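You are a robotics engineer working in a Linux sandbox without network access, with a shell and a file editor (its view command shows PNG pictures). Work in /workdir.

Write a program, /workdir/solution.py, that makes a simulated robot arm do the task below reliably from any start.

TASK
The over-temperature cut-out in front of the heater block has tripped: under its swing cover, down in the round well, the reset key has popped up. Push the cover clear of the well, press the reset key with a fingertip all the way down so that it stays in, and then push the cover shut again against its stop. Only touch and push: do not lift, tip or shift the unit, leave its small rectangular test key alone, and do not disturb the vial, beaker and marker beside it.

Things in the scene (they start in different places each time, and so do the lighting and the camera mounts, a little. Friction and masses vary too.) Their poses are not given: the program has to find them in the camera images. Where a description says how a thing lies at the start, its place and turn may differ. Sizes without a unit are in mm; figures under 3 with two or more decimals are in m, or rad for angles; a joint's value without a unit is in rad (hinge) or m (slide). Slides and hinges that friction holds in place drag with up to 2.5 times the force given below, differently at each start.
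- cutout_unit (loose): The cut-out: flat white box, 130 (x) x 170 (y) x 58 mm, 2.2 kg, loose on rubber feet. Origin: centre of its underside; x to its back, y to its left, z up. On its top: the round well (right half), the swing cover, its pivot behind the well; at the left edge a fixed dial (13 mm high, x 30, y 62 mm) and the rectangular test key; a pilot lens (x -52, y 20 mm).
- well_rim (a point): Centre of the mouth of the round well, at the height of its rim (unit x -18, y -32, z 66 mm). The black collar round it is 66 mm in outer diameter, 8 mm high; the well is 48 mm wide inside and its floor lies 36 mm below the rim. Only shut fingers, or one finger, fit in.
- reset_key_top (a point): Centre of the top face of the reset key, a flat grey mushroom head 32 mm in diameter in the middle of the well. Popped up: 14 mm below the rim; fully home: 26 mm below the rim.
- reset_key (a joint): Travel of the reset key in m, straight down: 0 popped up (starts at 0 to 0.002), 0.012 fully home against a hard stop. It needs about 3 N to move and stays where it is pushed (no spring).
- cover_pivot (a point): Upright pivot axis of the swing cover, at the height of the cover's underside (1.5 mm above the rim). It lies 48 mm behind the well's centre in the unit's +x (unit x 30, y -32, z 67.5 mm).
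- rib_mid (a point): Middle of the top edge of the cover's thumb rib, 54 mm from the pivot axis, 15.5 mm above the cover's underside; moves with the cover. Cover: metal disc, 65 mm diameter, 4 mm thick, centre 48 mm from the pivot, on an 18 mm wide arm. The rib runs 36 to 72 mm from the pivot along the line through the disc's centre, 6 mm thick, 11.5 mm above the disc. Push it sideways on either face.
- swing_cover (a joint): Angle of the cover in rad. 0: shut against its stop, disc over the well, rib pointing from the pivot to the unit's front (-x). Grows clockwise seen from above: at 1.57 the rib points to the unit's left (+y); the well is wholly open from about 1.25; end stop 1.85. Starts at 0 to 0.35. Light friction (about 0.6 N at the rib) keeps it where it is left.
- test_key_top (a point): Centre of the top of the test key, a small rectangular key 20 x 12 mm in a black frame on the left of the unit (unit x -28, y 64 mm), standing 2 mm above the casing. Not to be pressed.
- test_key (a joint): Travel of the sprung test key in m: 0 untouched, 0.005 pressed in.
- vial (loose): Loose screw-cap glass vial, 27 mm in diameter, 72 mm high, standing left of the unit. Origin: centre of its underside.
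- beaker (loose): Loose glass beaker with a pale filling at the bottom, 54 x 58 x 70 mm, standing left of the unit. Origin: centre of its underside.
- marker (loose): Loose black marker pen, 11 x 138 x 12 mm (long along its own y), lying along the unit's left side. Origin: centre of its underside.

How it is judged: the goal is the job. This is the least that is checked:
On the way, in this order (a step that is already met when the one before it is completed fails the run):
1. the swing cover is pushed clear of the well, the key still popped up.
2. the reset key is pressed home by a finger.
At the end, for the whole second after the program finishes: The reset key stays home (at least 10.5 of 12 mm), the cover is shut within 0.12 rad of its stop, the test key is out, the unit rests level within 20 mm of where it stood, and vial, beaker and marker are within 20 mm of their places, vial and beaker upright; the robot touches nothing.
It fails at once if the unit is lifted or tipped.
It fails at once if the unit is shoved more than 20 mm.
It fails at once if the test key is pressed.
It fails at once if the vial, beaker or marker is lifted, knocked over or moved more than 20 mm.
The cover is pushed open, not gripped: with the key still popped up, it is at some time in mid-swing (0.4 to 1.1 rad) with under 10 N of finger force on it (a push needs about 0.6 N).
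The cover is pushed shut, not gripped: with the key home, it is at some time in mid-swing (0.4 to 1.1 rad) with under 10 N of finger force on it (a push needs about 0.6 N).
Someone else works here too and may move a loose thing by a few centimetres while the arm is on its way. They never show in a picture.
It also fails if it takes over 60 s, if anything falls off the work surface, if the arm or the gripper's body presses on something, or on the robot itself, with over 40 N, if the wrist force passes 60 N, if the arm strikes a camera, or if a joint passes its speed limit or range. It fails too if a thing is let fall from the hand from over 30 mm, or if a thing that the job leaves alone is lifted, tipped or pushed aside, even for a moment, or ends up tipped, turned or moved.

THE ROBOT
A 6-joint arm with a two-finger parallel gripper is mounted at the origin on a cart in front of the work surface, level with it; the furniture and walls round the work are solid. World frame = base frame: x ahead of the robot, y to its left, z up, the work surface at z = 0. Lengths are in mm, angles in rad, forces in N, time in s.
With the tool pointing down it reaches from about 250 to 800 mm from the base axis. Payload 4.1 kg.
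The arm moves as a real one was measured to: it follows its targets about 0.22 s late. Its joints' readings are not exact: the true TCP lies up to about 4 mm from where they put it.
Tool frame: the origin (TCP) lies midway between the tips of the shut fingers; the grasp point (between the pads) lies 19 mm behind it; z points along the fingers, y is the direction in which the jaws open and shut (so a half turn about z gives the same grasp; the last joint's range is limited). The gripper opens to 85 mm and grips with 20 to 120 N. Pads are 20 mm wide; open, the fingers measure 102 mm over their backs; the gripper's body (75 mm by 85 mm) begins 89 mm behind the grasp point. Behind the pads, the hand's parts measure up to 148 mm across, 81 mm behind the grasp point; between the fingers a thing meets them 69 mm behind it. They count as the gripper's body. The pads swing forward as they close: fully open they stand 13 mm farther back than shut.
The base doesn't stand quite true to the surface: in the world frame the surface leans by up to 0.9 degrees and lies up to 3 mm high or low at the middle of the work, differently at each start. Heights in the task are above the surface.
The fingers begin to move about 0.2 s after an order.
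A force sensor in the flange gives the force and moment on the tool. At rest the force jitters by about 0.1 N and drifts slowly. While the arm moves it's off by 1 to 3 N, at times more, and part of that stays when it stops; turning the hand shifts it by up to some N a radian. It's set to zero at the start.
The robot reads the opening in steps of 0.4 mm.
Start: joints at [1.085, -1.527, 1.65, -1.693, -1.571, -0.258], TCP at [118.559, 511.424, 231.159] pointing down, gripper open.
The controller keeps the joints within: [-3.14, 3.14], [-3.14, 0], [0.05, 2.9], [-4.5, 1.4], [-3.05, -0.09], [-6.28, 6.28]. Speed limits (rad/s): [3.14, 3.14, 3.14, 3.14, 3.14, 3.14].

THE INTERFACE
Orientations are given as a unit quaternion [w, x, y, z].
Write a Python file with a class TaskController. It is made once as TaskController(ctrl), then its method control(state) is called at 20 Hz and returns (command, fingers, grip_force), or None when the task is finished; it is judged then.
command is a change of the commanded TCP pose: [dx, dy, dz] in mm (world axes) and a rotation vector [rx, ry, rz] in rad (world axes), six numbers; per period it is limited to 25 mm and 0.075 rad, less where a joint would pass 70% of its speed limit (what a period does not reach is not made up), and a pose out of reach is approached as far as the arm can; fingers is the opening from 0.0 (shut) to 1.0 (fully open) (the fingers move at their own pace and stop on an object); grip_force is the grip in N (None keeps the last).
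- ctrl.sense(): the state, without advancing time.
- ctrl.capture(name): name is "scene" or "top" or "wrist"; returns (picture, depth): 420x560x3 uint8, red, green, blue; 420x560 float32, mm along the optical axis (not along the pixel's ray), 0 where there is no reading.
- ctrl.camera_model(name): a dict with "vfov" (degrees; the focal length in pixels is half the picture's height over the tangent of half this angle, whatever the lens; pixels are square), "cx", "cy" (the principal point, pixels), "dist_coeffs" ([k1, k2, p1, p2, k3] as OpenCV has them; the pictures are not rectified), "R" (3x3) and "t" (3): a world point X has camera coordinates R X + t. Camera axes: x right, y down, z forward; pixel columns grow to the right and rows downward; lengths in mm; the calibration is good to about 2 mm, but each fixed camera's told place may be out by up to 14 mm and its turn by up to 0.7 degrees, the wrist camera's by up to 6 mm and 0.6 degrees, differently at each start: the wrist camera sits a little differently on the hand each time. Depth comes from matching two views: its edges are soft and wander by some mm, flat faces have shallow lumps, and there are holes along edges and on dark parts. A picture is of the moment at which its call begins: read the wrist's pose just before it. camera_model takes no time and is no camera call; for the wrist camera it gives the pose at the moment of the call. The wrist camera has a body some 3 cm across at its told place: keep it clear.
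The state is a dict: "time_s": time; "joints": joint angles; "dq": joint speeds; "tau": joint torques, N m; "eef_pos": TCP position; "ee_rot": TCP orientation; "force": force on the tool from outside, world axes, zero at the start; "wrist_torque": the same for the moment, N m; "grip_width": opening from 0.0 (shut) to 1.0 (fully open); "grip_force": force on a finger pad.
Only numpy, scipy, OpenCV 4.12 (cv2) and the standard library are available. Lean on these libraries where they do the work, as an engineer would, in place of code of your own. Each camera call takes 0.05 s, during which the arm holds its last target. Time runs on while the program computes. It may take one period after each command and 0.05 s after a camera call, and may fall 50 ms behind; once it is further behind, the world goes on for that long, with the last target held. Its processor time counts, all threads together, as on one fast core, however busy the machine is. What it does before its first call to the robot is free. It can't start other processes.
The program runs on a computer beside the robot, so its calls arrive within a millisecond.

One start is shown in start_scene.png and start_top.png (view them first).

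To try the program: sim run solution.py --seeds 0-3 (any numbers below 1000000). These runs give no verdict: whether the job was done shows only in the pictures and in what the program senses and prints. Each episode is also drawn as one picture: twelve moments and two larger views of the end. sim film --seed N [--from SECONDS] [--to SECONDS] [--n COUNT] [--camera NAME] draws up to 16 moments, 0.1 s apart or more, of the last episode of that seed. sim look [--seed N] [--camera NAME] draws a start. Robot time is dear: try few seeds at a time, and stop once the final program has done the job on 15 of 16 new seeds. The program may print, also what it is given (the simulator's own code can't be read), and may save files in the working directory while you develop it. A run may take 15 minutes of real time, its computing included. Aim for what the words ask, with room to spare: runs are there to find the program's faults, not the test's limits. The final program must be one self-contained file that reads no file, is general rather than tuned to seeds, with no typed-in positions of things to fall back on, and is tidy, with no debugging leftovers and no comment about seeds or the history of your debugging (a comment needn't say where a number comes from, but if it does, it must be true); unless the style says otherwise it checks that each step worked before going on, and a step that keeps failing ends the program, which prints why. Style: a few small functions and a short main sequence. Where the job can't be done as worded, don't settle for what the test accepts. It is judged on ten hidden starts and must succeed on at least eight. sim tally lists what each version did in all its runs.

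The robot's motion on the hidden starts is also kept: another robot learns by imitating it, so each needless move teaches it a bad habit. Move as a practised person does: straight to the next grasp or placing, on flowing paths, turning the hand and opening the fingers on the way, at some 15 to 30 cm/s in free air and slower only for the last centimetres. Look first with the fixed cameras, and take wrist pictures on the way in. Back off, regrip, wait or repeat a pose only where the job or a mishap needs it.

View /workdir/start_scene.png

View /workdir/start_top.png

```bash
cd /workdir; ls -la; sim --help; nproc; python3 -c "import cv2,scipy,numpy;print(cv2.__version__,scipy.__version__,numpy.__version__)"; python3 -c "import matplotlib"
```

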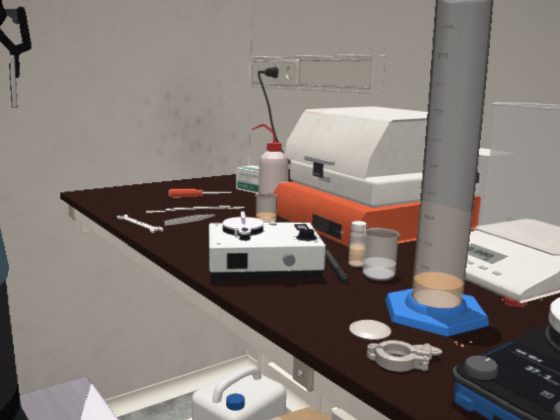

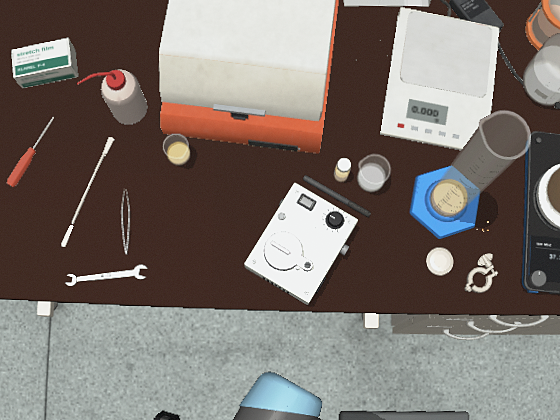

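```text
total 700
drwxr-xr-x  3 agent agent   4096 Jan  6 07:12 .
drwxr-xr-x 23 root  root    4096 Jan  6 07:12 ..
drwxr-xr-x  2 agent agent   4096 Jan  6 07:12 pics
-rw-r--r--  1 agent agent 311711 Jan  1  1970 start_scene.png
-rw-r--r--  1 agent agent 385084 Jan  1  1970 start_top.png
usage: sim [-h] {run,look,film,tally} ...

positional arguments:
  {run,look,film,tally}

options:
  -h, --help            show this help message and exit
4
4.12.0 1.16.1 2.3.5
Traceback (most recent call last):
  File "<string>", line 1, in <module>
    import matplotlib
ModuleNotFoundError: No module named 'matplotlib'
```

```bash
cd /workdir; sim run --help; sim look --help; sim film --help; for s in 1 2 3 4; do sim look --seed $s --camera top; done; ls pics
```

```bash
cd /workdir; mkdir -p data; cat > grab.py <<'E'
import numpy as np, pickle, time, os
class TaskController:
    def __init__(s, ctrl):
        s.c=ctrl
    def control(s, st):
        d={'st':st}
        for n in ('top','scene','wrist'):
            m=s.c.camera_model(n); p,z=s.c.capture(n); d[n]=(p,z,m)
            print(n,m, -np.array(m['R']).T@np.array(m['t']))
        print(st)
        k=len(os.listdir('/workdir/data'))
        pickle.dump(d,open(f'/workdir/data/g{k}.pkl','wb'))
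        return None
E
sim run grab.py --seeds 0-5; ls data pics
```

```text
usage: sim run [-h] [--seeds SEEDS] [--film] program

positional arguments:
  program

options:
  -h, --help     show this help message and exit
  --seeds SEEDS
  --film
usage: sim look [-h] [--seed SEED] [--camera CAMERA]

options:
  -h, --help       show this help message and exit
  --seed SEED
  --camera CAMERA
usage: sim film [-h] [--seed SEED] [--from START] [--to STOP] [--n N]
                [--camera CAMERA]

options:
  -h, --help       show this help message and exit
  --seed SEED
  --from START
  --to STOP
  --n N
  --camera CAMERA
picture: /workdir/pics/look_1.png
picture: /workdir/pics/look_2.png
picture: /workdir/pics/look_3.png
picture: /workdir/pics/look_4.png
look_1.png
look_2.png
look_3.png
look_4.png
```

```text
seed 0: ran (1.45 s)
  peaks (forces smoothed over 0.04 s; joint_speed as a share of its limit): {'wrist_N': 0.01, 'joint_speed': 0.0}
  printed:
    top {'vfov': 30.09019754215278, 'cx': 267.6551559540858, 'cy': 211.78116832876412, 'dist_coeffs': array([-0.28223306,  0.        ,  0.        ,  0.        ,  0.        ]), 'R': array([[-0.01014843, -0.99991722, -0.00790976],
           [-0.97911555,  0.01154293, -0.2029766 ],
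           [ 0.2030511 ,  0.00568468, -0.97915164]]), 't': array([ 383.91259965,  535.51580202, 1285.41166267])} [ 267.22370123  370.39224225 1370.3467741 ]
    scene {'vfov': 42.037626946649084, 'cx': 280.75686719414176, 'cy': 212.3652172814858, 'dist_coeffs': array([-0.09953155,  0.        ,  0.        ,  0.        ,  0.        ]), 'R': array([[ 0.82546682, -0.56287742, -0.04211342],
           [-0.15231302, -0.15028368, -0.97683958],
           [ 0.54351199,  0.81276308, -0.20978775]]), 't': array([-221.86807849,  214.37915107,  351.98001062])} [  24.49211901 -378.74320293  273.91150923]
    wrist {'vfov': 56.83407486227234, 'cx': 278.189432381642, 'cy': 202.5386732897437, 'dist_coeffs': array([-0.00318761,  0.        ,  0.        ,  0.        ,  0.        ]), 'R': array([[ 9.74219353e-01, -2.25601738e-01, -7.12611662e-04],
           [-2.16428187e-01, -9.35487378e-01,  2.79324552e-01],
           [-6.36827436e-02, -2.71969155e-01, -9.60196484e-01]]), 't': array([ 12.42860264, 468.14571836, 573.19581388])} [125.71442609 596.63990607 419.62486864]
    {'time_s': 0.0, 'joints': array([ 1.084896, -1.527096,  1.649604, -1.6932  , -1.5708  , -0.258108]), 'dq': array([ 0.000476  , -0.00056027, -0.00131285,  0.00013732, -0.00137302,
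           -0.00038123]), 'tau': array([ 2.48908429e-02, -2.53525030e+01, -2.29306441e+01, -2.53096917e+00,
           -1.32823594e-02,  9.65299284e-03]), 'eef_pos': array([118.56083696, 511.42285894, 231.15471583]), 'ee_rot': array([ 2.26369582e-05,  7.82888060e-01,  6.22162585e-01, -4.70314923e-05]), 'force': array([0., 0., 0.]), 'wrist_torque': array([-3.17251912e-05, -4.46383576e-04,  2.70022067e-04]), 'grip_force': 0.0, 'grip_width': 0.9985362997658079}
seed 1: ran (1.45 s)
  peaks (forces smoothed over 0.04 s; joint_speed as a share of its limit): {'wrist_N': 0.02, 'joint_speed': 0.0}
  printed:
    top {'vfov': 30.09019754215278, 'cx': 267.6551559540858, 'cy': 211.78116832876412, 'dist_coeffs': array([-0.28223306,  0.        ,  0.        ,  0.        ,  0.        ]), 'R': array([[-1.87370467e-02, -9.99824073e-01, -8.63565487e-04],
           [-9.85650552e-01,  1.86163351e-02, -1.67768951e-01],
           [ 1.67755513e-01, -2.29232088e-03, -9.85825965e-01]]), 't': array([ 381.51200769,  490.81918745, 1295.38457129])} [ 273.6167087   375.27707216 1359.69742595]
    scene {'vfov': 42.037626946649084, 'cx': 280.75686719414176, 'cy': 212.3652172814858, 'dist_coeffs': array([-0.09953155,  0.        ,  0.        ,  0.        ,  0.        ]), 'R': array([[ 0.82445382, -0.56576143, -0.01378044],
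           [-0.14107403, -0.1818763 , -0.97314908],
           [ 0.54806387,  0.80426054, -0.22976286]]), 't': array([-236.41757627,  213.21128563,  323.90766218])} [  47.47186111 -355.48401692  278.65037668]
    wrist {'vfov': 56.83407486227234, 'cx': 278.189432381642, 'cy': 202.5386732897437, 'dist_coeffs': array([-0.00318761,  0.        ,  0.        ,  0.        ,  0.        ]), 'R': array([[ 9.74219323e-01, -2.25601866e-01, -7.12717889e-04],
           [-2.16428280e-01, -9.35487349e-01,  2.79324579e-01],
           [-6.36828849e-02, -2.71969150e-01, -9.60196476e-01]]), 't': array([ 12.42897933, 468.14558558, 573.19621998])} [125.71418082 596.6399622  419.62528006]
    {'time_s': 0.0, 'joints': array([ 1.084896, -1.527096,  1.649604, -1.6932  , -1.5708  , -0.258096]), 'dq': array([-5.14284413e-04,  7.46122522e-05, -1.44134874e-03,  5.07567576e-04,
            1.66405426e-03,  9.64302360e-04]), 'tau': array([-3.55459107e-01, -2.48184010e+01, -2.29757027e+01, -2.55050595e+00,
            2.55945604e-03,  2.24409003e-02]), 'eef_pos': array([118.56083696, 511.42285894, 231.15471583]), 'ee_rot': array([ 2.26372404e-05,  7.82891793e-01,  6.22157888e-01, -4.70313564e-05]), 'force': array([0., 0., 0.]), 'wrist_torque': array([0.00517384, 0.00344903, 0.00194956]), 'grip_force': 0.0, 'grip_width': 0.9985362997658079}
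seed 2: ran (1.45 s)
  peaks (forces smoothed over 0.04 s; joint_speed as a share of its limit): {'wrist_N': 0.02, 'joint_speed': 0.0}
  printed:
    top {'vfov': 30.09019754215278, 'cx': 267.6551559540858, 'cy': 211.78116832876412, 'dist_coeffs': array([-0.28223306,  0.        ,  0.        ,  0.        ,  0.        ]), 'R': array([[-0.02564486, -0.99946471, -0.02031354],
           [-0.97845679,  0.02925948, -0.20436778],
           [ 0.20485274,  0.01463494, -0.97868339]]), 't': array([ 382.73571533,  515.55876441, 1307.81753735])} [ 246.35716909  348.30602752 1393.07761262]
    scene {'vfov': 42.037626946649084, 'cx': 280.75686719414176, 'cy': 212.3652172814858, 'dist_coeffs': array([-0.09953155,  0.        ,  0.        ,  0.        ,  0.        ]), 'R': array([[ 0.82695465, -0.56226209, -0.00271259],
           [-0.12470354, -0.17870096, -0.97596875],
           [ 0.54826548,  0.80742016, -0.21789366]]), 't': array([-222.68567421,  197.30053185,  350.71684712])} [  16.46908604 -373.12577019  268.3740767 ]
    wrist {'vfov': 56.83407486227234, 'cx': 278.189432381642, 'cy': 202.5386732897437, 'dist_coeffs': array([-0.00318761,  0.        ,  0.        ,  0.        ,  0.        ]), 'R': array([[ 9.74219323e-01, -2.25601868e-01, -7.12753469e-04],
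           [-2.16428283e-01, -9.35487397e-01,  2.79324413e-01],
           [-6.36828813e-02, -2.71968981e-01, -9.60196524e-01]]), 't': array([ 12.43191378, 468.14552009, 573.19535107])} [125.71125182 596.64025245 419.62457181]
    {'time_s': 0.0, 'joints': array([ 1.084908, -1.527096,  1.649604, -1.6932  , -1.5708  , -0.258096]), 'dq': array([-9.97135613e-05, -7.25395760e-04,  1.62429406e-03,  1.70065453e-05,
            1.55548139e-03, -1.05848687e-03]), 'tau': array([ 1.16073431e-01, -2.55346853e+01, -2.29175083e+01, -2.52611620e+00,
           -8.40215051e-03, -1.73719489e-02]), 'eef_pos': array([118.55469988, 511.42428163, 231.15471583]), 'ee_rot': array([ 2.26375226e-05,  7.82888060e-01,  6.22162585e-01, -4.70312206e-05]), 'force': array([0., 0., 0.]), 'wrist_torque': array([-7.94243060e-05,  7.51645839e-04,  5.66811206e-04]), 'grip_force': 0.0, 'grip_width': 0.9985362997658079}
seed 3: ran (1.45 s)
  peaks (forces smoothed over 0.04 s; joint_speed as a share of its limit): {'wrist_N': 0.03, 'joint_speed': 0.0}
  printed:
    top {'vfov': 30.09019754215278, 'cx': 267.6551559540858, 'cy': 211.78116832876412, 'dist_coeffs': array([-0.28223306,  0.        ,  0.        ,  0.        ,  0.        ]), 'R': array([[-0.01193161, -0.9999156 , -0.0051407 ],
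           [-0.97946489,  0.01272204, -0.201213  ],
           [ 0.20126141,  0.00263434, -0.97953402]]), 't': array([ 366.88326598,  512.13952346, 1303.09260469])} [ 243.73793396  356.90405636 1381.35870535]
    scene {'vfov': 42.037626946649084, 'cx': 280.75686719414176, 'cy': 212.3652172814858, 'dist_coeffs': array([-0.09953155,  0.        ,  0.        ,  0.        ,  0.        ]), 'R': array([[ 0.8409487 , -0.53974727,  0.03844696],
           [-0.0834861 , -0.1996188 , -0.97631061],
           [ 0.53463572,  0.81781735, -0.21293057]]), 't': array([-224.83576211,  194.22161855,  336.76000679])} [  25.24622062 -357.99237853  269.97137713]
    wrist {'vfov': 56.83407486227234, 'cx': 278.189432381642, 'cy': 202.5386732897437, 'dist_coeffs': array([-0.00318761,  0.        ,  0.        ,  0.        ,  0.        ]), 'R': array([[ 9.74219285e-01, -2.25602032e-01, -7.12643956e-04],
           [-2.16428462e-01, -9.35487321e-01,  2.79324531e-01],
           [-6.36828512e-02, -2.71969108e-01, -9.60196490e-01]]), 't': array([ 12.42977803, 468.1455925 , 573.19620126])} [125.71346956 596.64010893 419.62529032]
    {'time_s': 0.0, 'joints': array([ 1.084896, -1.527096,  1.649604, -1.6932  , -1.5708  , -0.258096]), 'dq': array([-0.0002891 ,  0.00089572,  0.00026154,  0.00068348, -0.00018048,
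           -0.00081113]), 'tau': array([ 4.45973799e-01, -2.55842788e+01, -2.29203134e+01, -2.49828874e+00,
            2.59179595e-02, -3.41512676e-03]), 'eef_pos': array([118.56083696, 511.42285894, 231.15471583]), 'ee_rot': array([ 2.26372404e-05,  7.82891793e-01,  6.22157888e-01, -4.70313564e-05]), 'force': array([0., 0., 0.]), 'wrist_torque': array([-0.00407308,  0.00063796,  0.00310501]), 'grip_force': 0.0, 'grip_width': 0.9985362997658079}
seed 4: ran (1.45 s)
  peaks (forces smoothed over 0.04 s; joint_speed as a share of its limit): {'wrist_N': 0.01, 'joint_speed': 0.0}
  printed:
    top {'vfov': 30.09019754215278, 'cx': 267.6551559540858, 'cy': 211.78116832876412, 'dist_coeffs': array([-0.28223306,  0.        ,  0.        ,  0.        ,  0.        ]), 'R': array([[-0.07813401, -0.99693606, -0.00368282],
           [-0.97739812,  0.07732959, -0.19675633],
           [ 0.19643827, -0.01177378, -0.9804455 ]]), 't': array([ 399.91695051,  503.94741605, 1279.35254722])} [ 272.49057443  374.78439783 1354.96311666]
    scene {'vfov': 42.037626946649084, 'cx': 280.75686719414176, 'cy': 212.3652172814858, 'dist_coeffs': array([-0.09953155,  0.        ,  0.        ,  0.        ,  0.        ]), 'R': array([[ 0.82486761, -0.56530668, -0.00466761],
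           [-0.15476874, -0.21787446, -0.96362719],
           [ 0.54372793,  0.79558726, -0.26720939]]), 't': array([-226.14724853,  229.05219489,  338.95374761])} [  37.6930401  -347.60520785  310.23697914]
    wrist {'vfov': 56.83407486227234, 'cx': 278.189432381642, 'cy': 202.5386732897437, 'dist_coeffs': array([-0.00318761,  0.        ,  0.        ,  0.        ,  0.        ]), 'R': array([[ 9.74219349e-01, -2.25601756e-01, -7.12650116e-04],
           [-2.16428218e-01, -9.35487480e-01,  2.79324186e-01],
           [-6.36827020e-02, -2.71968789e-01, -9.60196590e-01]]), 't': array([ 12.42798105, 468.14590498, 573.19631257])} [125.71509424 596.6399143  419.62552775]
    {'time_s': 0.0, 'joints': array([ 1.084896, -1.527096,  1.649604, -1.6932  , -1.5708  , -0.258096]), 'dq': array([-7.88234323e-05,  3.67567588e-04, -7.01636345e-04,  9.89227112e-05,
           -6.91909876e-04,  2.17449382e-04]), 'tau': array([-2.62823080e-01, -2.48633111e+01, -2.29944966e+01, -2.54490892e+00,
           -3.67443200e-02, -1.31536937e-02]), 'eef_pos': array([118.56083696, 511.42285894, 231.15471583]), 'ee_rot': array([ 2.26372404e-05,  7.82891793e-01,  6.22157888e-01, -4.70313564e-05]), 'force': array([0., 0., 0.]), 'wrist_torque': array([ 0.00072253, -0.00135138,  0.00632377]), 'grip_force': 0.0, 'grip_width': 0.9985362997658079}
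seed 5: ran (1.45 s)
  peaks (forces smoothed over 0.04 s; joint_speed as a share of its limit): {'wrist_N': 0.02, 'joint_speed': 0.0}
  printed:
    top {'vfov': 30.09019754215278, 'cx': 267.6551559540858, 'cy': 211.78116832876412, 'dist_coeffs': array([-0.28223306,  0.        ,  0.        ,  0.        ,  0.        ]), 'R': array([[-0.04215694, -0.99897734, -0.01634231],
           [-0.97642043,  0.04466019, -0.21120749],
           [ 0.21172135,  0.00705311, -0.97730462]]), 't': array([ 384.37521069,  508.30463175, 1297.10883799])} [ 237.89747536  352.13249947 1381.30978889]
    scene {'vfov': 42.037626946649084, 'cx': 280.75686719414176, 'cy': 212.3652172814858, 'dist_coeffs': array([-0.09953155,  0.        ,  0.        ,  0.        ,  0.        ]), 'R': array([[ 0.81771873, -0.57519802, -0.02198424],
           [-0.12881668, -0.14563876, -0.9809157 ],
           [ 0.56101901,  0.80494508, -0.19318664]]), 't': array([-222.66570548,  214.25757375,  310.97891401])} [  35.2127848  -347.19361506  265.35045263]
    wrist {'vfov': 56.83407486227234, 'cx': 278.189432381642, 'cy': 202.5386732897437, 'dist_coeffs': array([-0.00318761,  0.        ,  0.        ,  0.        ,  0.        ]), 'R': array([[ 9.74219331e-01, -2.25601832e-01, -7.12686805e-04],
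           [-2.16428261e-01, -9.35487382e-01,  2.79324483e-01],
           [-6.36828244e-02, -2.71969065e-01, -9.60196504e-01]]), 't': array([ 12.43179321, 468.14553856, 573.19517375])} [125.71131925 596.64023499 419.62435126]
    {'time_s': 0.0, 'joints': array([ 1.084896, -1.527096,  1.649604, -1.6932  , -1.5708  , -0.258108]), 'dq': array([ 1.37683108e-04,  1.45523633e-03, -6.65547198e-04, -1.64252500e-03,
            2.44308611e-04,  5.28129340e-05]), 'tau': array([ 3.35039950e-02, -2.56303409e+01, -2.29430856e+01, -2.50388382e+00,
           -4.28150851e-02,  1.12370718e-02]), 'eef_pos': array([118.56083696, 511.42285894, 231.15471583]), 'ee_rot': array([ 2.26369582e-05,  7.82888060e-01,  6.22162585e-01, -4.70314923e-05]), 'force': array([0., 0., 0.]), 'wrist_torque': array([-0.00608594, -0.00214049, -0.00051922]), 'grip_force': 0.0, 'grip_width': 0.9985362997658079}
6 run
data:
g0.pkl
g1.pkl
g2.pkl
g3.pkl
g4.pkl
g5.pkl

pics:
look_1.png
look_2.png
look_3.png
look_4.png
```

```bash
cd /workdir; cat > v.py <<'E'
import pickle,numpy as np,cv2
D=[pickle.load(open(f'data/g{k}.pkl','rb')) for k in range(6)]
for n in ('top','scene','wrist'):
    im=[d[n][0][...,::-1] for d in D]
    cv2.imwrite(f'pics/a_{n}.png',np.vstack([np.hstack(im[:3]),np.hstack(im[3:])]))
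def cloud(z,m):
    f=210/np.tan(np.radians(m['vfov'])/2);K=np.array([[f,0,m['cx']],[0,f,m['cy']],[0,0,1]])
    uv=np.stack(np.meshgrid(np.arange(560.),np.arange(420.)),-1).reshape(-1,1,2)
    r=cv2.undistortPoints(uv,K,m['dist_coeffs']).reshape(420,560,2)
    P=np.dstack([r*z[...,None],z])
    return (P-m['t'])@m['R']
im=[]
for d in D:
    p,z,m=d['top'];P=cloud(z,m)
    h=cv2.applyColorMap(np.clip((P[...,2]+20)*2,0,255).astype(np.uint8),cv2.COLORMAP_TURBO);h[z==0]=0
    im.append(h)
cv2.imwrite(f'pics/a_h.png',np.vstack([np.hstack(im[:3]),np.hstack(im[3:])]))
E
python3 v.py
```

View /workdir/pics/a_top.png

View /workdir/pics/a_h.png

View /workdir/pics/a_scene.png

View /workdir/pics/a_wrist.png

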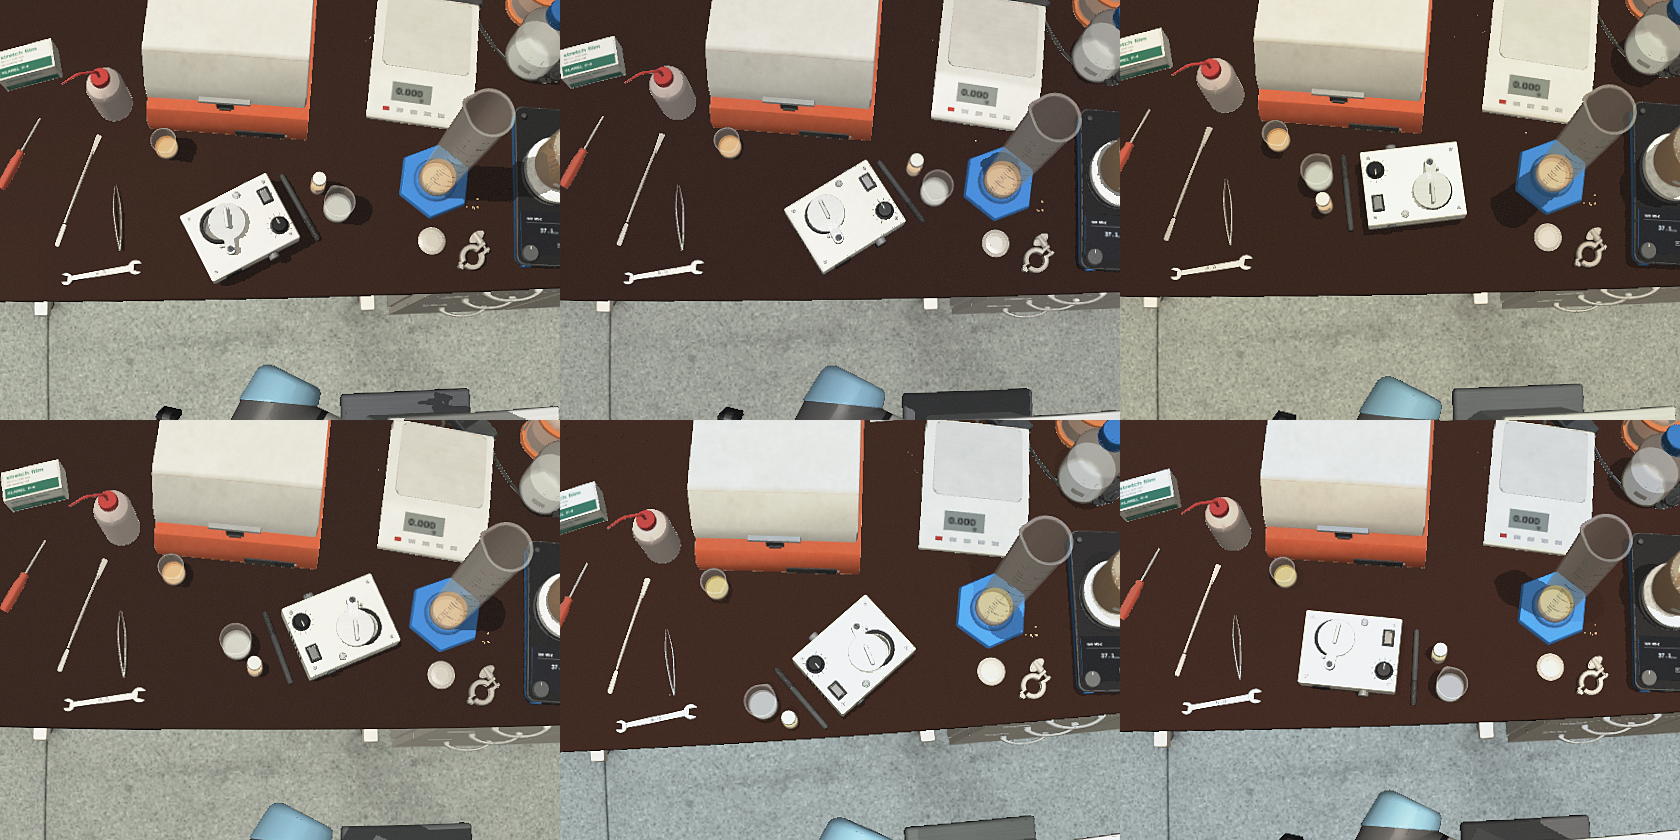

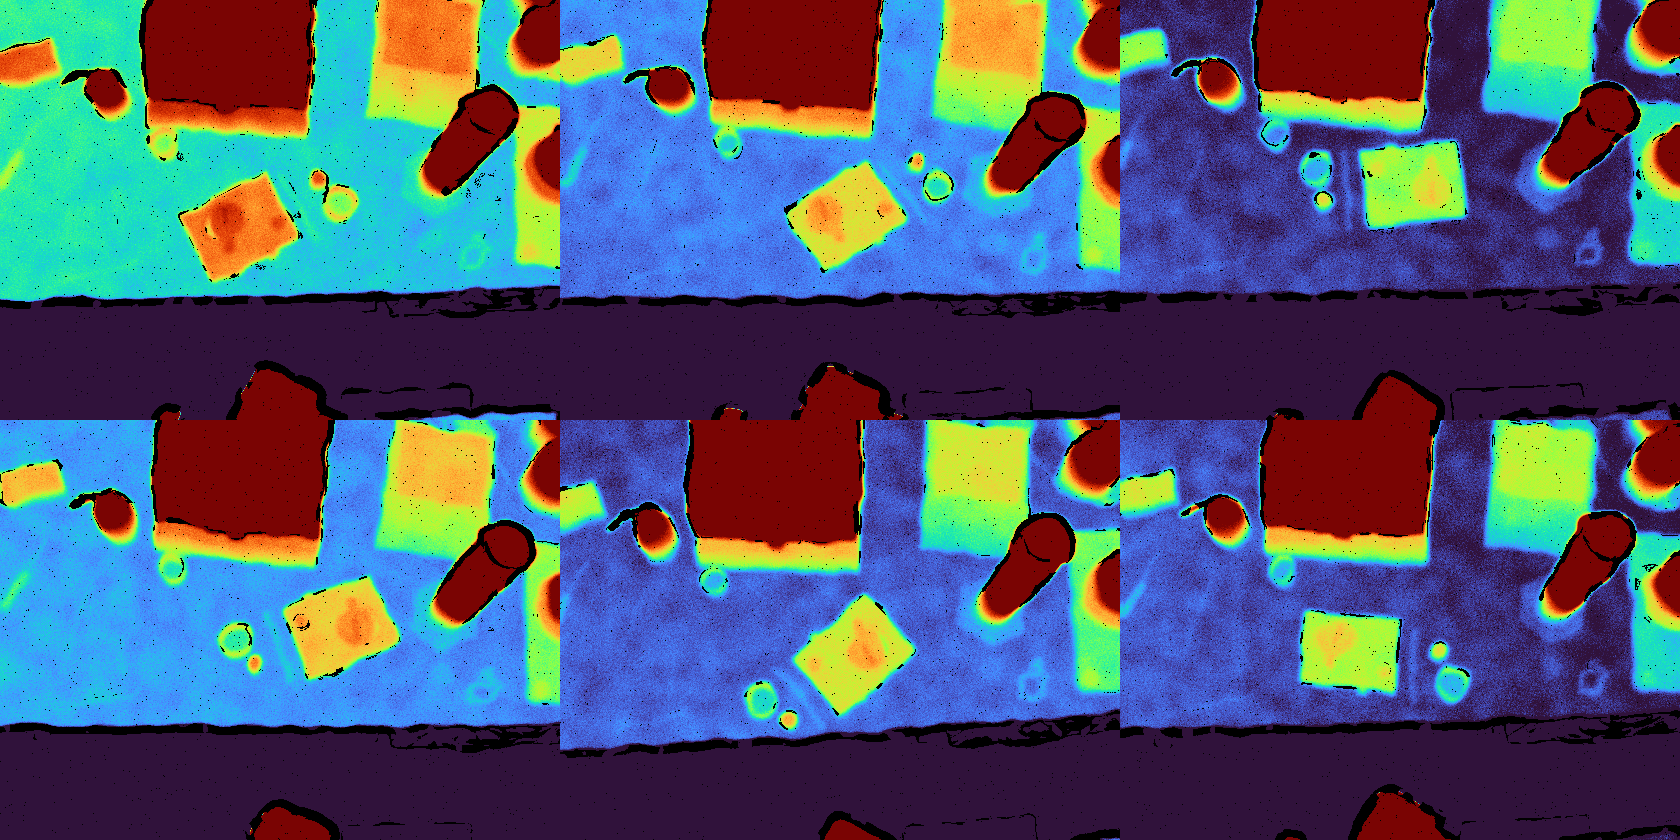

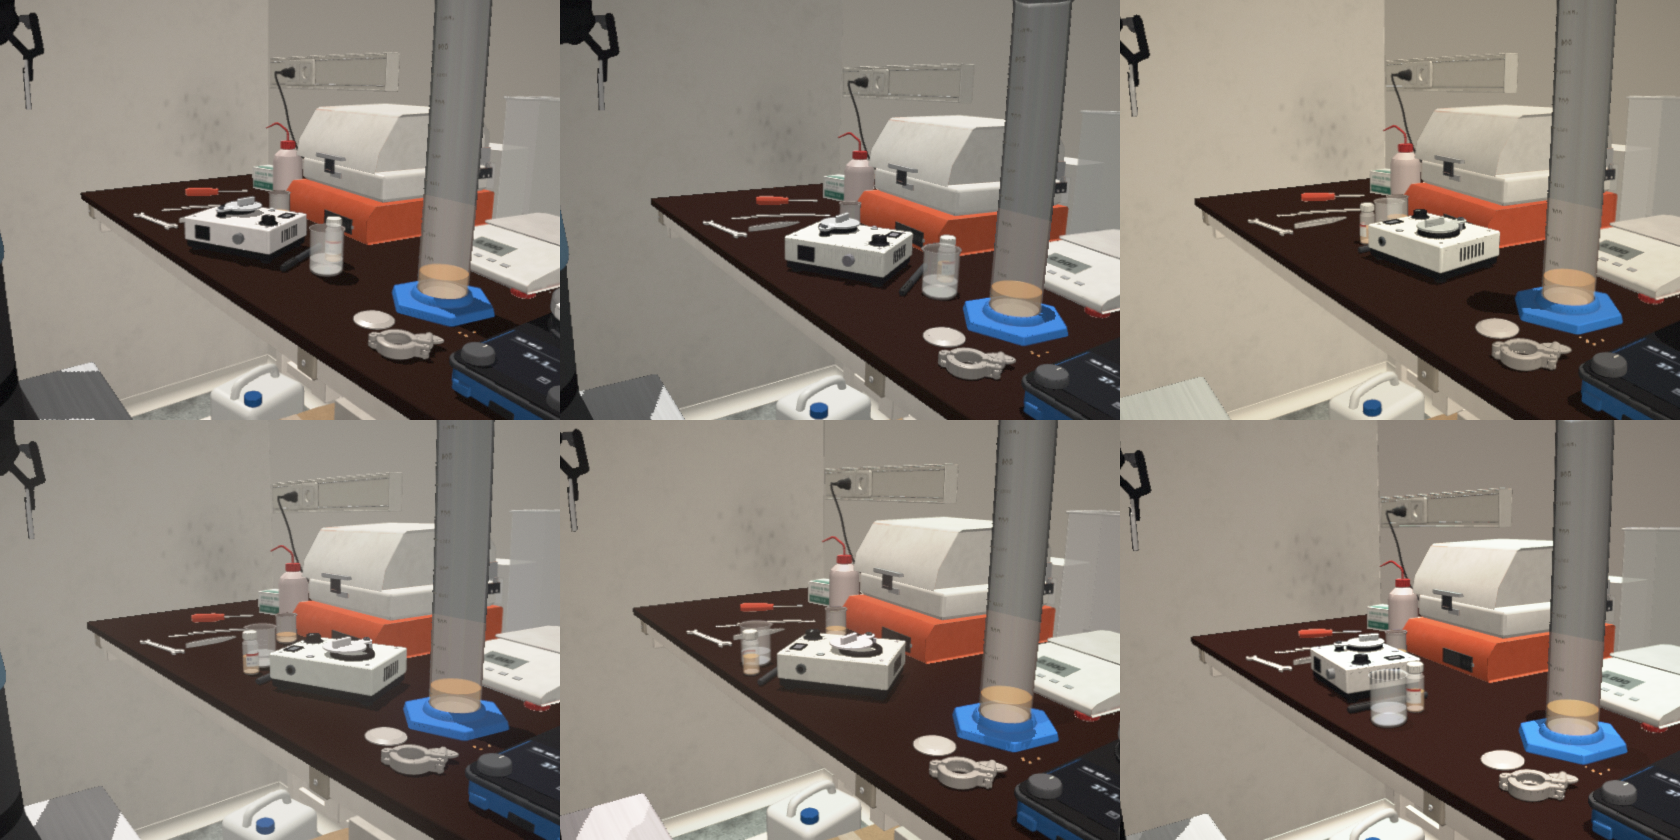

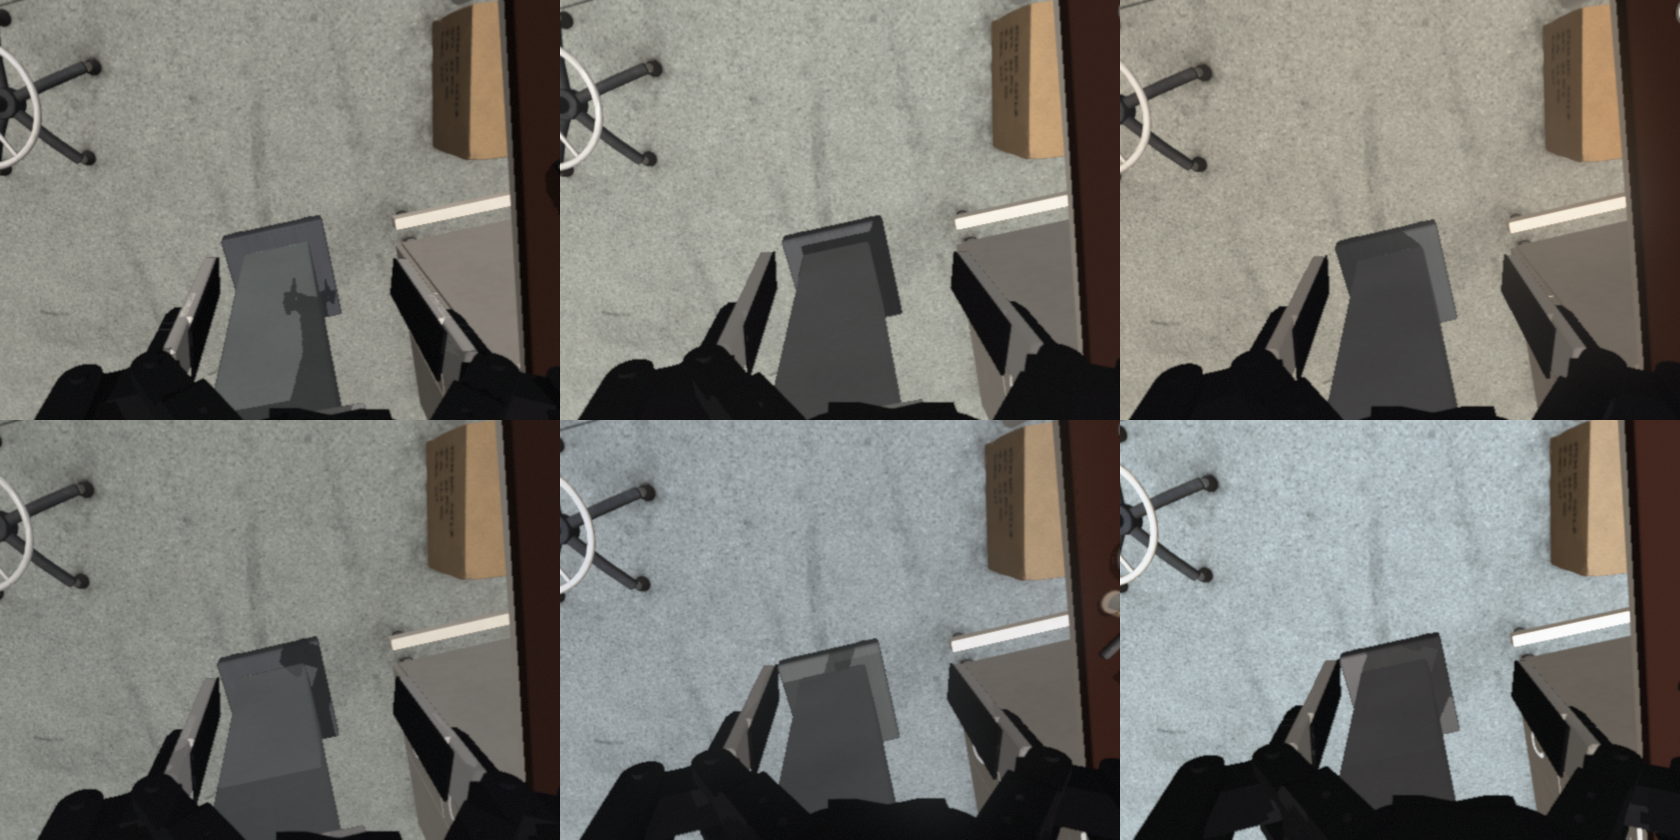

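```bash
cd /workdir; cat > common.py <<'E'
import numpy as np, cv2
from scipy.spatial.transform import Rotation as Rot
def cloud(z,m):
    f=210/np.tan(np.radians(m['vfov'])/2);K=np.array([[f,0,m['cx']],[0,f,m['cy']],[0,0,1]])
    uv=np.stack(np.meshgrid(np.arange(560.),np.arange(420.)),-1).reshape(-1,1,2)
    r=cv2.undistortPoints(uv,K,m['dist_coeffs']).reshape(420,560,2)
    P=np.dstack([r*z[...,None],z])
    return (P-m['t'])@m['R']
def coarse(p,z,m,verbose=False):
    P=cloud(z,m); g=p.min(2)
    s=(z>0)&(abs(P[...,2])<45)&(g<70)
    Q=P[s][::7]; k=np.ones(len(Q),bool)
    A=np.c_[Q[:,:2],np.ones(len(Q))]
    for tol in (15,8,6):
        c=np.linalg.lstsq(A[k],Q[k,2],rcond=None)[0]; k=abs(A@c-Q[:,2])<tol
    H=P[...,2]-P[...,:2]@c[:2]-c[2]
    mask=((z>0)&(H>40)&(H<95)&(g>120)).astype(np.uint8)
    mask=cv2.morphologyEx(mask,cv2.MORPH_CLOSE,np.ones((3,3)))
    n,l,st,_=cv2.connectedComponentsWithStats(mask)
    best=None
    for i in range(1,n):
        if st[i,4]<1500: continue
        q=P[(l==i)&(z>0)]
        (x,y),(a,b),t=cv2.minAreaRect(q[:,:2].astype(np.float32))
        if a>b:a,b,t=b,a,t+90
        if verbose: print('  ',round(x),round(y),round(a),round(b),round(t),np.median(H[l==i]))
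        e=abs(a-130)+abs(b-170)
        if best is None or e<best[0]:best=(e,x,y,t)
    return best,c,P,H
E
cat > t.py <<'E'
from common import *
import pickle
for k in range(6):
    d=pickle.load(open(f'data/g{k}.pkl','rb'))
    b,c,P,H=coarse(*d['top'],True);print(k,b,c)
    z=d['top'][1]
    s=(H>300)&(P[...,0]>450)&(z>0)&(P[...,1]<150)&(P[...,1]>-50); q=P[s];print('cyl',np.percentile(q,[1,50,99],axis=0).round())
    for h in (100,140,180,220,260):
        s=(H>h)&(P[...,0]>500)&(z>0)&(P[...,1]>280)&(P[...,1]<480)
        if s.any():print('heater',h,np.percentile(P[s][:,0],0.5).round(),end='; ')
    print()
E
python3 t.py
cat > grab2.py <<'E'
import pickle,os
E
cat common.py >> grab2.py; cat >> grab2.py <<'E'
class TaskController:
    def __init__(s, ctrl):
        s.c=ctrl; s.g=s.run(); s.log=[]; s.shots=[]
    def shot(s):
        st=s.c.sense(); m=s.c.camera_model('wrist'); p,z=s.c.capture('wrist'); s.shots.append((p,z,m,st))
    def move(s,goal,T):
        n=int(T*20); a=s.cmd.copy()
        for i in range(1,n+1):
            u=i/n; u=u*u*(3-2*u); x=a+(goal-a)*u; d=x-s.cmd; s.cmd=x
            yield np.r_[d,0,0,0],0.0,20
    def run(s):
        m=s.c.camera_model('top'); p,z=s.c.capture('top')
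        b,*_=coarse(p,z,m); s.cmd=s.st['eef_pos'].copy(); s.shot()
        for h,T in ((200,2.5),(150,.6),(115,.6)):
            yield from s.move(np.array([b[1]-5,b[2]-25,h]),T)
            s.shot()
            for i in range(12): yield np.zeros(6),0.0,20
            s.shot()
        k=len(os.listdir('/workdir/data'))
        pickle.dump(dict(top=(p,z,m),shots=s.shots,log=s.log),open(f'/workdir/data/w{k}.pkl','wb'))
    def control(s, st):
        s.st=st; r=next(s.g,None); s.log.append((st,s.cmd.copy())); return r
E
sim run grab2.py --seeds 2-4; ls data pics
```

```text
   801 70 195 269 81 59.16623418334169
   498 417 139 170 27 58.36681659000195
0 (8.8699951171875, 497.61614990234375, 417.4719543457031, 26.573637008666992) [6.67549617e-03 1.38142851e-02 9.38136459e+00]
cyl [[549.  16. 315.]
 [585.  56. 364.]
 [619.  91. 399.]]
heater 100 691.0; heater 140 692.0; heater 180 707.0; heater 220 735.0; 
   801 52 196 273 81 60.62817435519729
   510 330 137 172 32 57.775457956819636
1 (8.938247680664062, 510.3936767578125, 329.737548828125, 31.81745719909668) [ 0.01173543 -0.00468622 -4.18747025]
cyl [[540.   5. 303.]
 [575.  48. 356.]
 [607.  84. 389.]]
heater 100 682.0; heater 140 683.0; heater 180 696.0; heater 220 720.0; 
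   788 84 199 268 80 59.92748394574801
   553 328 142 173 7 58.155628610747954
2 (14.717071533203125, 552.8095703125, 328.1351013183594, 6.683694839477539) [-1.37221000e-02  8.11529699e-03 -1.05568086e+01]
cyl [[540.  37. 283.]
 [576.  72. 335.]
 [609. 108. 371.]]
heater 100 679.0; heater 140 680.0; heater 180 695.0; heater 220 719.0; 
   803 62 198 275 80 58.76624587280224
   553 250 142 174 19 58.07192460604156
3 (15.406707763671875, 552.6404418945312, 250.07864379882812, 19.10594367980957) [-2.88579412e-03  8.21117794e-03  3.88793374e+00]
cyl [[549.  20. 304.]
 [583.  53. 354.]
 [616.  87. 390.]]
heater 100 690.0; heater 140 692.0; heater 180 706.0; heater 220 731.0; 
   791 65 195 267 80 59.69648482283309
   497 319 136 171 36 58.87272172489833
4 (6.5072174072265625, 496.8699035644531, 318.672119140625, 36.34592056274414) [-1.28908640e-02 -1.33539123e-03  1.90525068e+00]
cyl [[535.  25. 296.]
 [570.  60. 348.]
 [606.  97. 381.]]
heater 100 674.0; heater 140 675.0; heater 180 690.0; heater 220 716.0; 
   800 58 200 264 82 60.90263823102483
   498 431 135 171 172 58.43403720480532
5 (6.2236785888671875, 497.8078308105469, 430.80224609375, 172.25939178466797) [-2.37265702e-03  1.21657203e-02 -1.56663057e+01]
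cyl [[538.  10. 285.]
 [579.  52. 339.]
 [617.  88. 372.]]
heater 100 684.0; heater 140 685.0; heater 180 702.0; heater 220 726.0; 
seed 2: ran (7.2 s)
  peaks (forces smoothed over 0.04 s; joint_speed as a share of its limit): {'wrist_N': 0.49, 'joint_speed': 0.12}
seed 3: ran (7.2 s)
  peaks (forces smoothed over 0.04 s; joint_speed as a share of its limit): {'wrist_N': 0.49, 'joint_speed': 0.16}
seed 4: ran (7.2 s)
  peaks (forces smoothed over 0.04 s; joint_speed as a share of its limit): {'wrist_N': 0.49, 'joint_speed': 0.16}
seed 2 drawn, picture: /workdir/pics/film_9_2.png
seed 3 drawn, picture: /workdir/pics/film_9_3.png
seed 4 drawn, picture: /workdir/pics/film_9_4.png
3 run
data:
g0.pkl
g1.pkl
g2.pkl
g3.pkl
g4.pkl
g5.pkl
w6.pkl
w7.pkl
w8.pkl

pics:
a_h.png
a_scene.png
a_top.png
a_wrist.png
film_9_2.png
film_9_3.png
film_9_4.png
look_1.png
look_2.png
look_3.png
look_4.png
```

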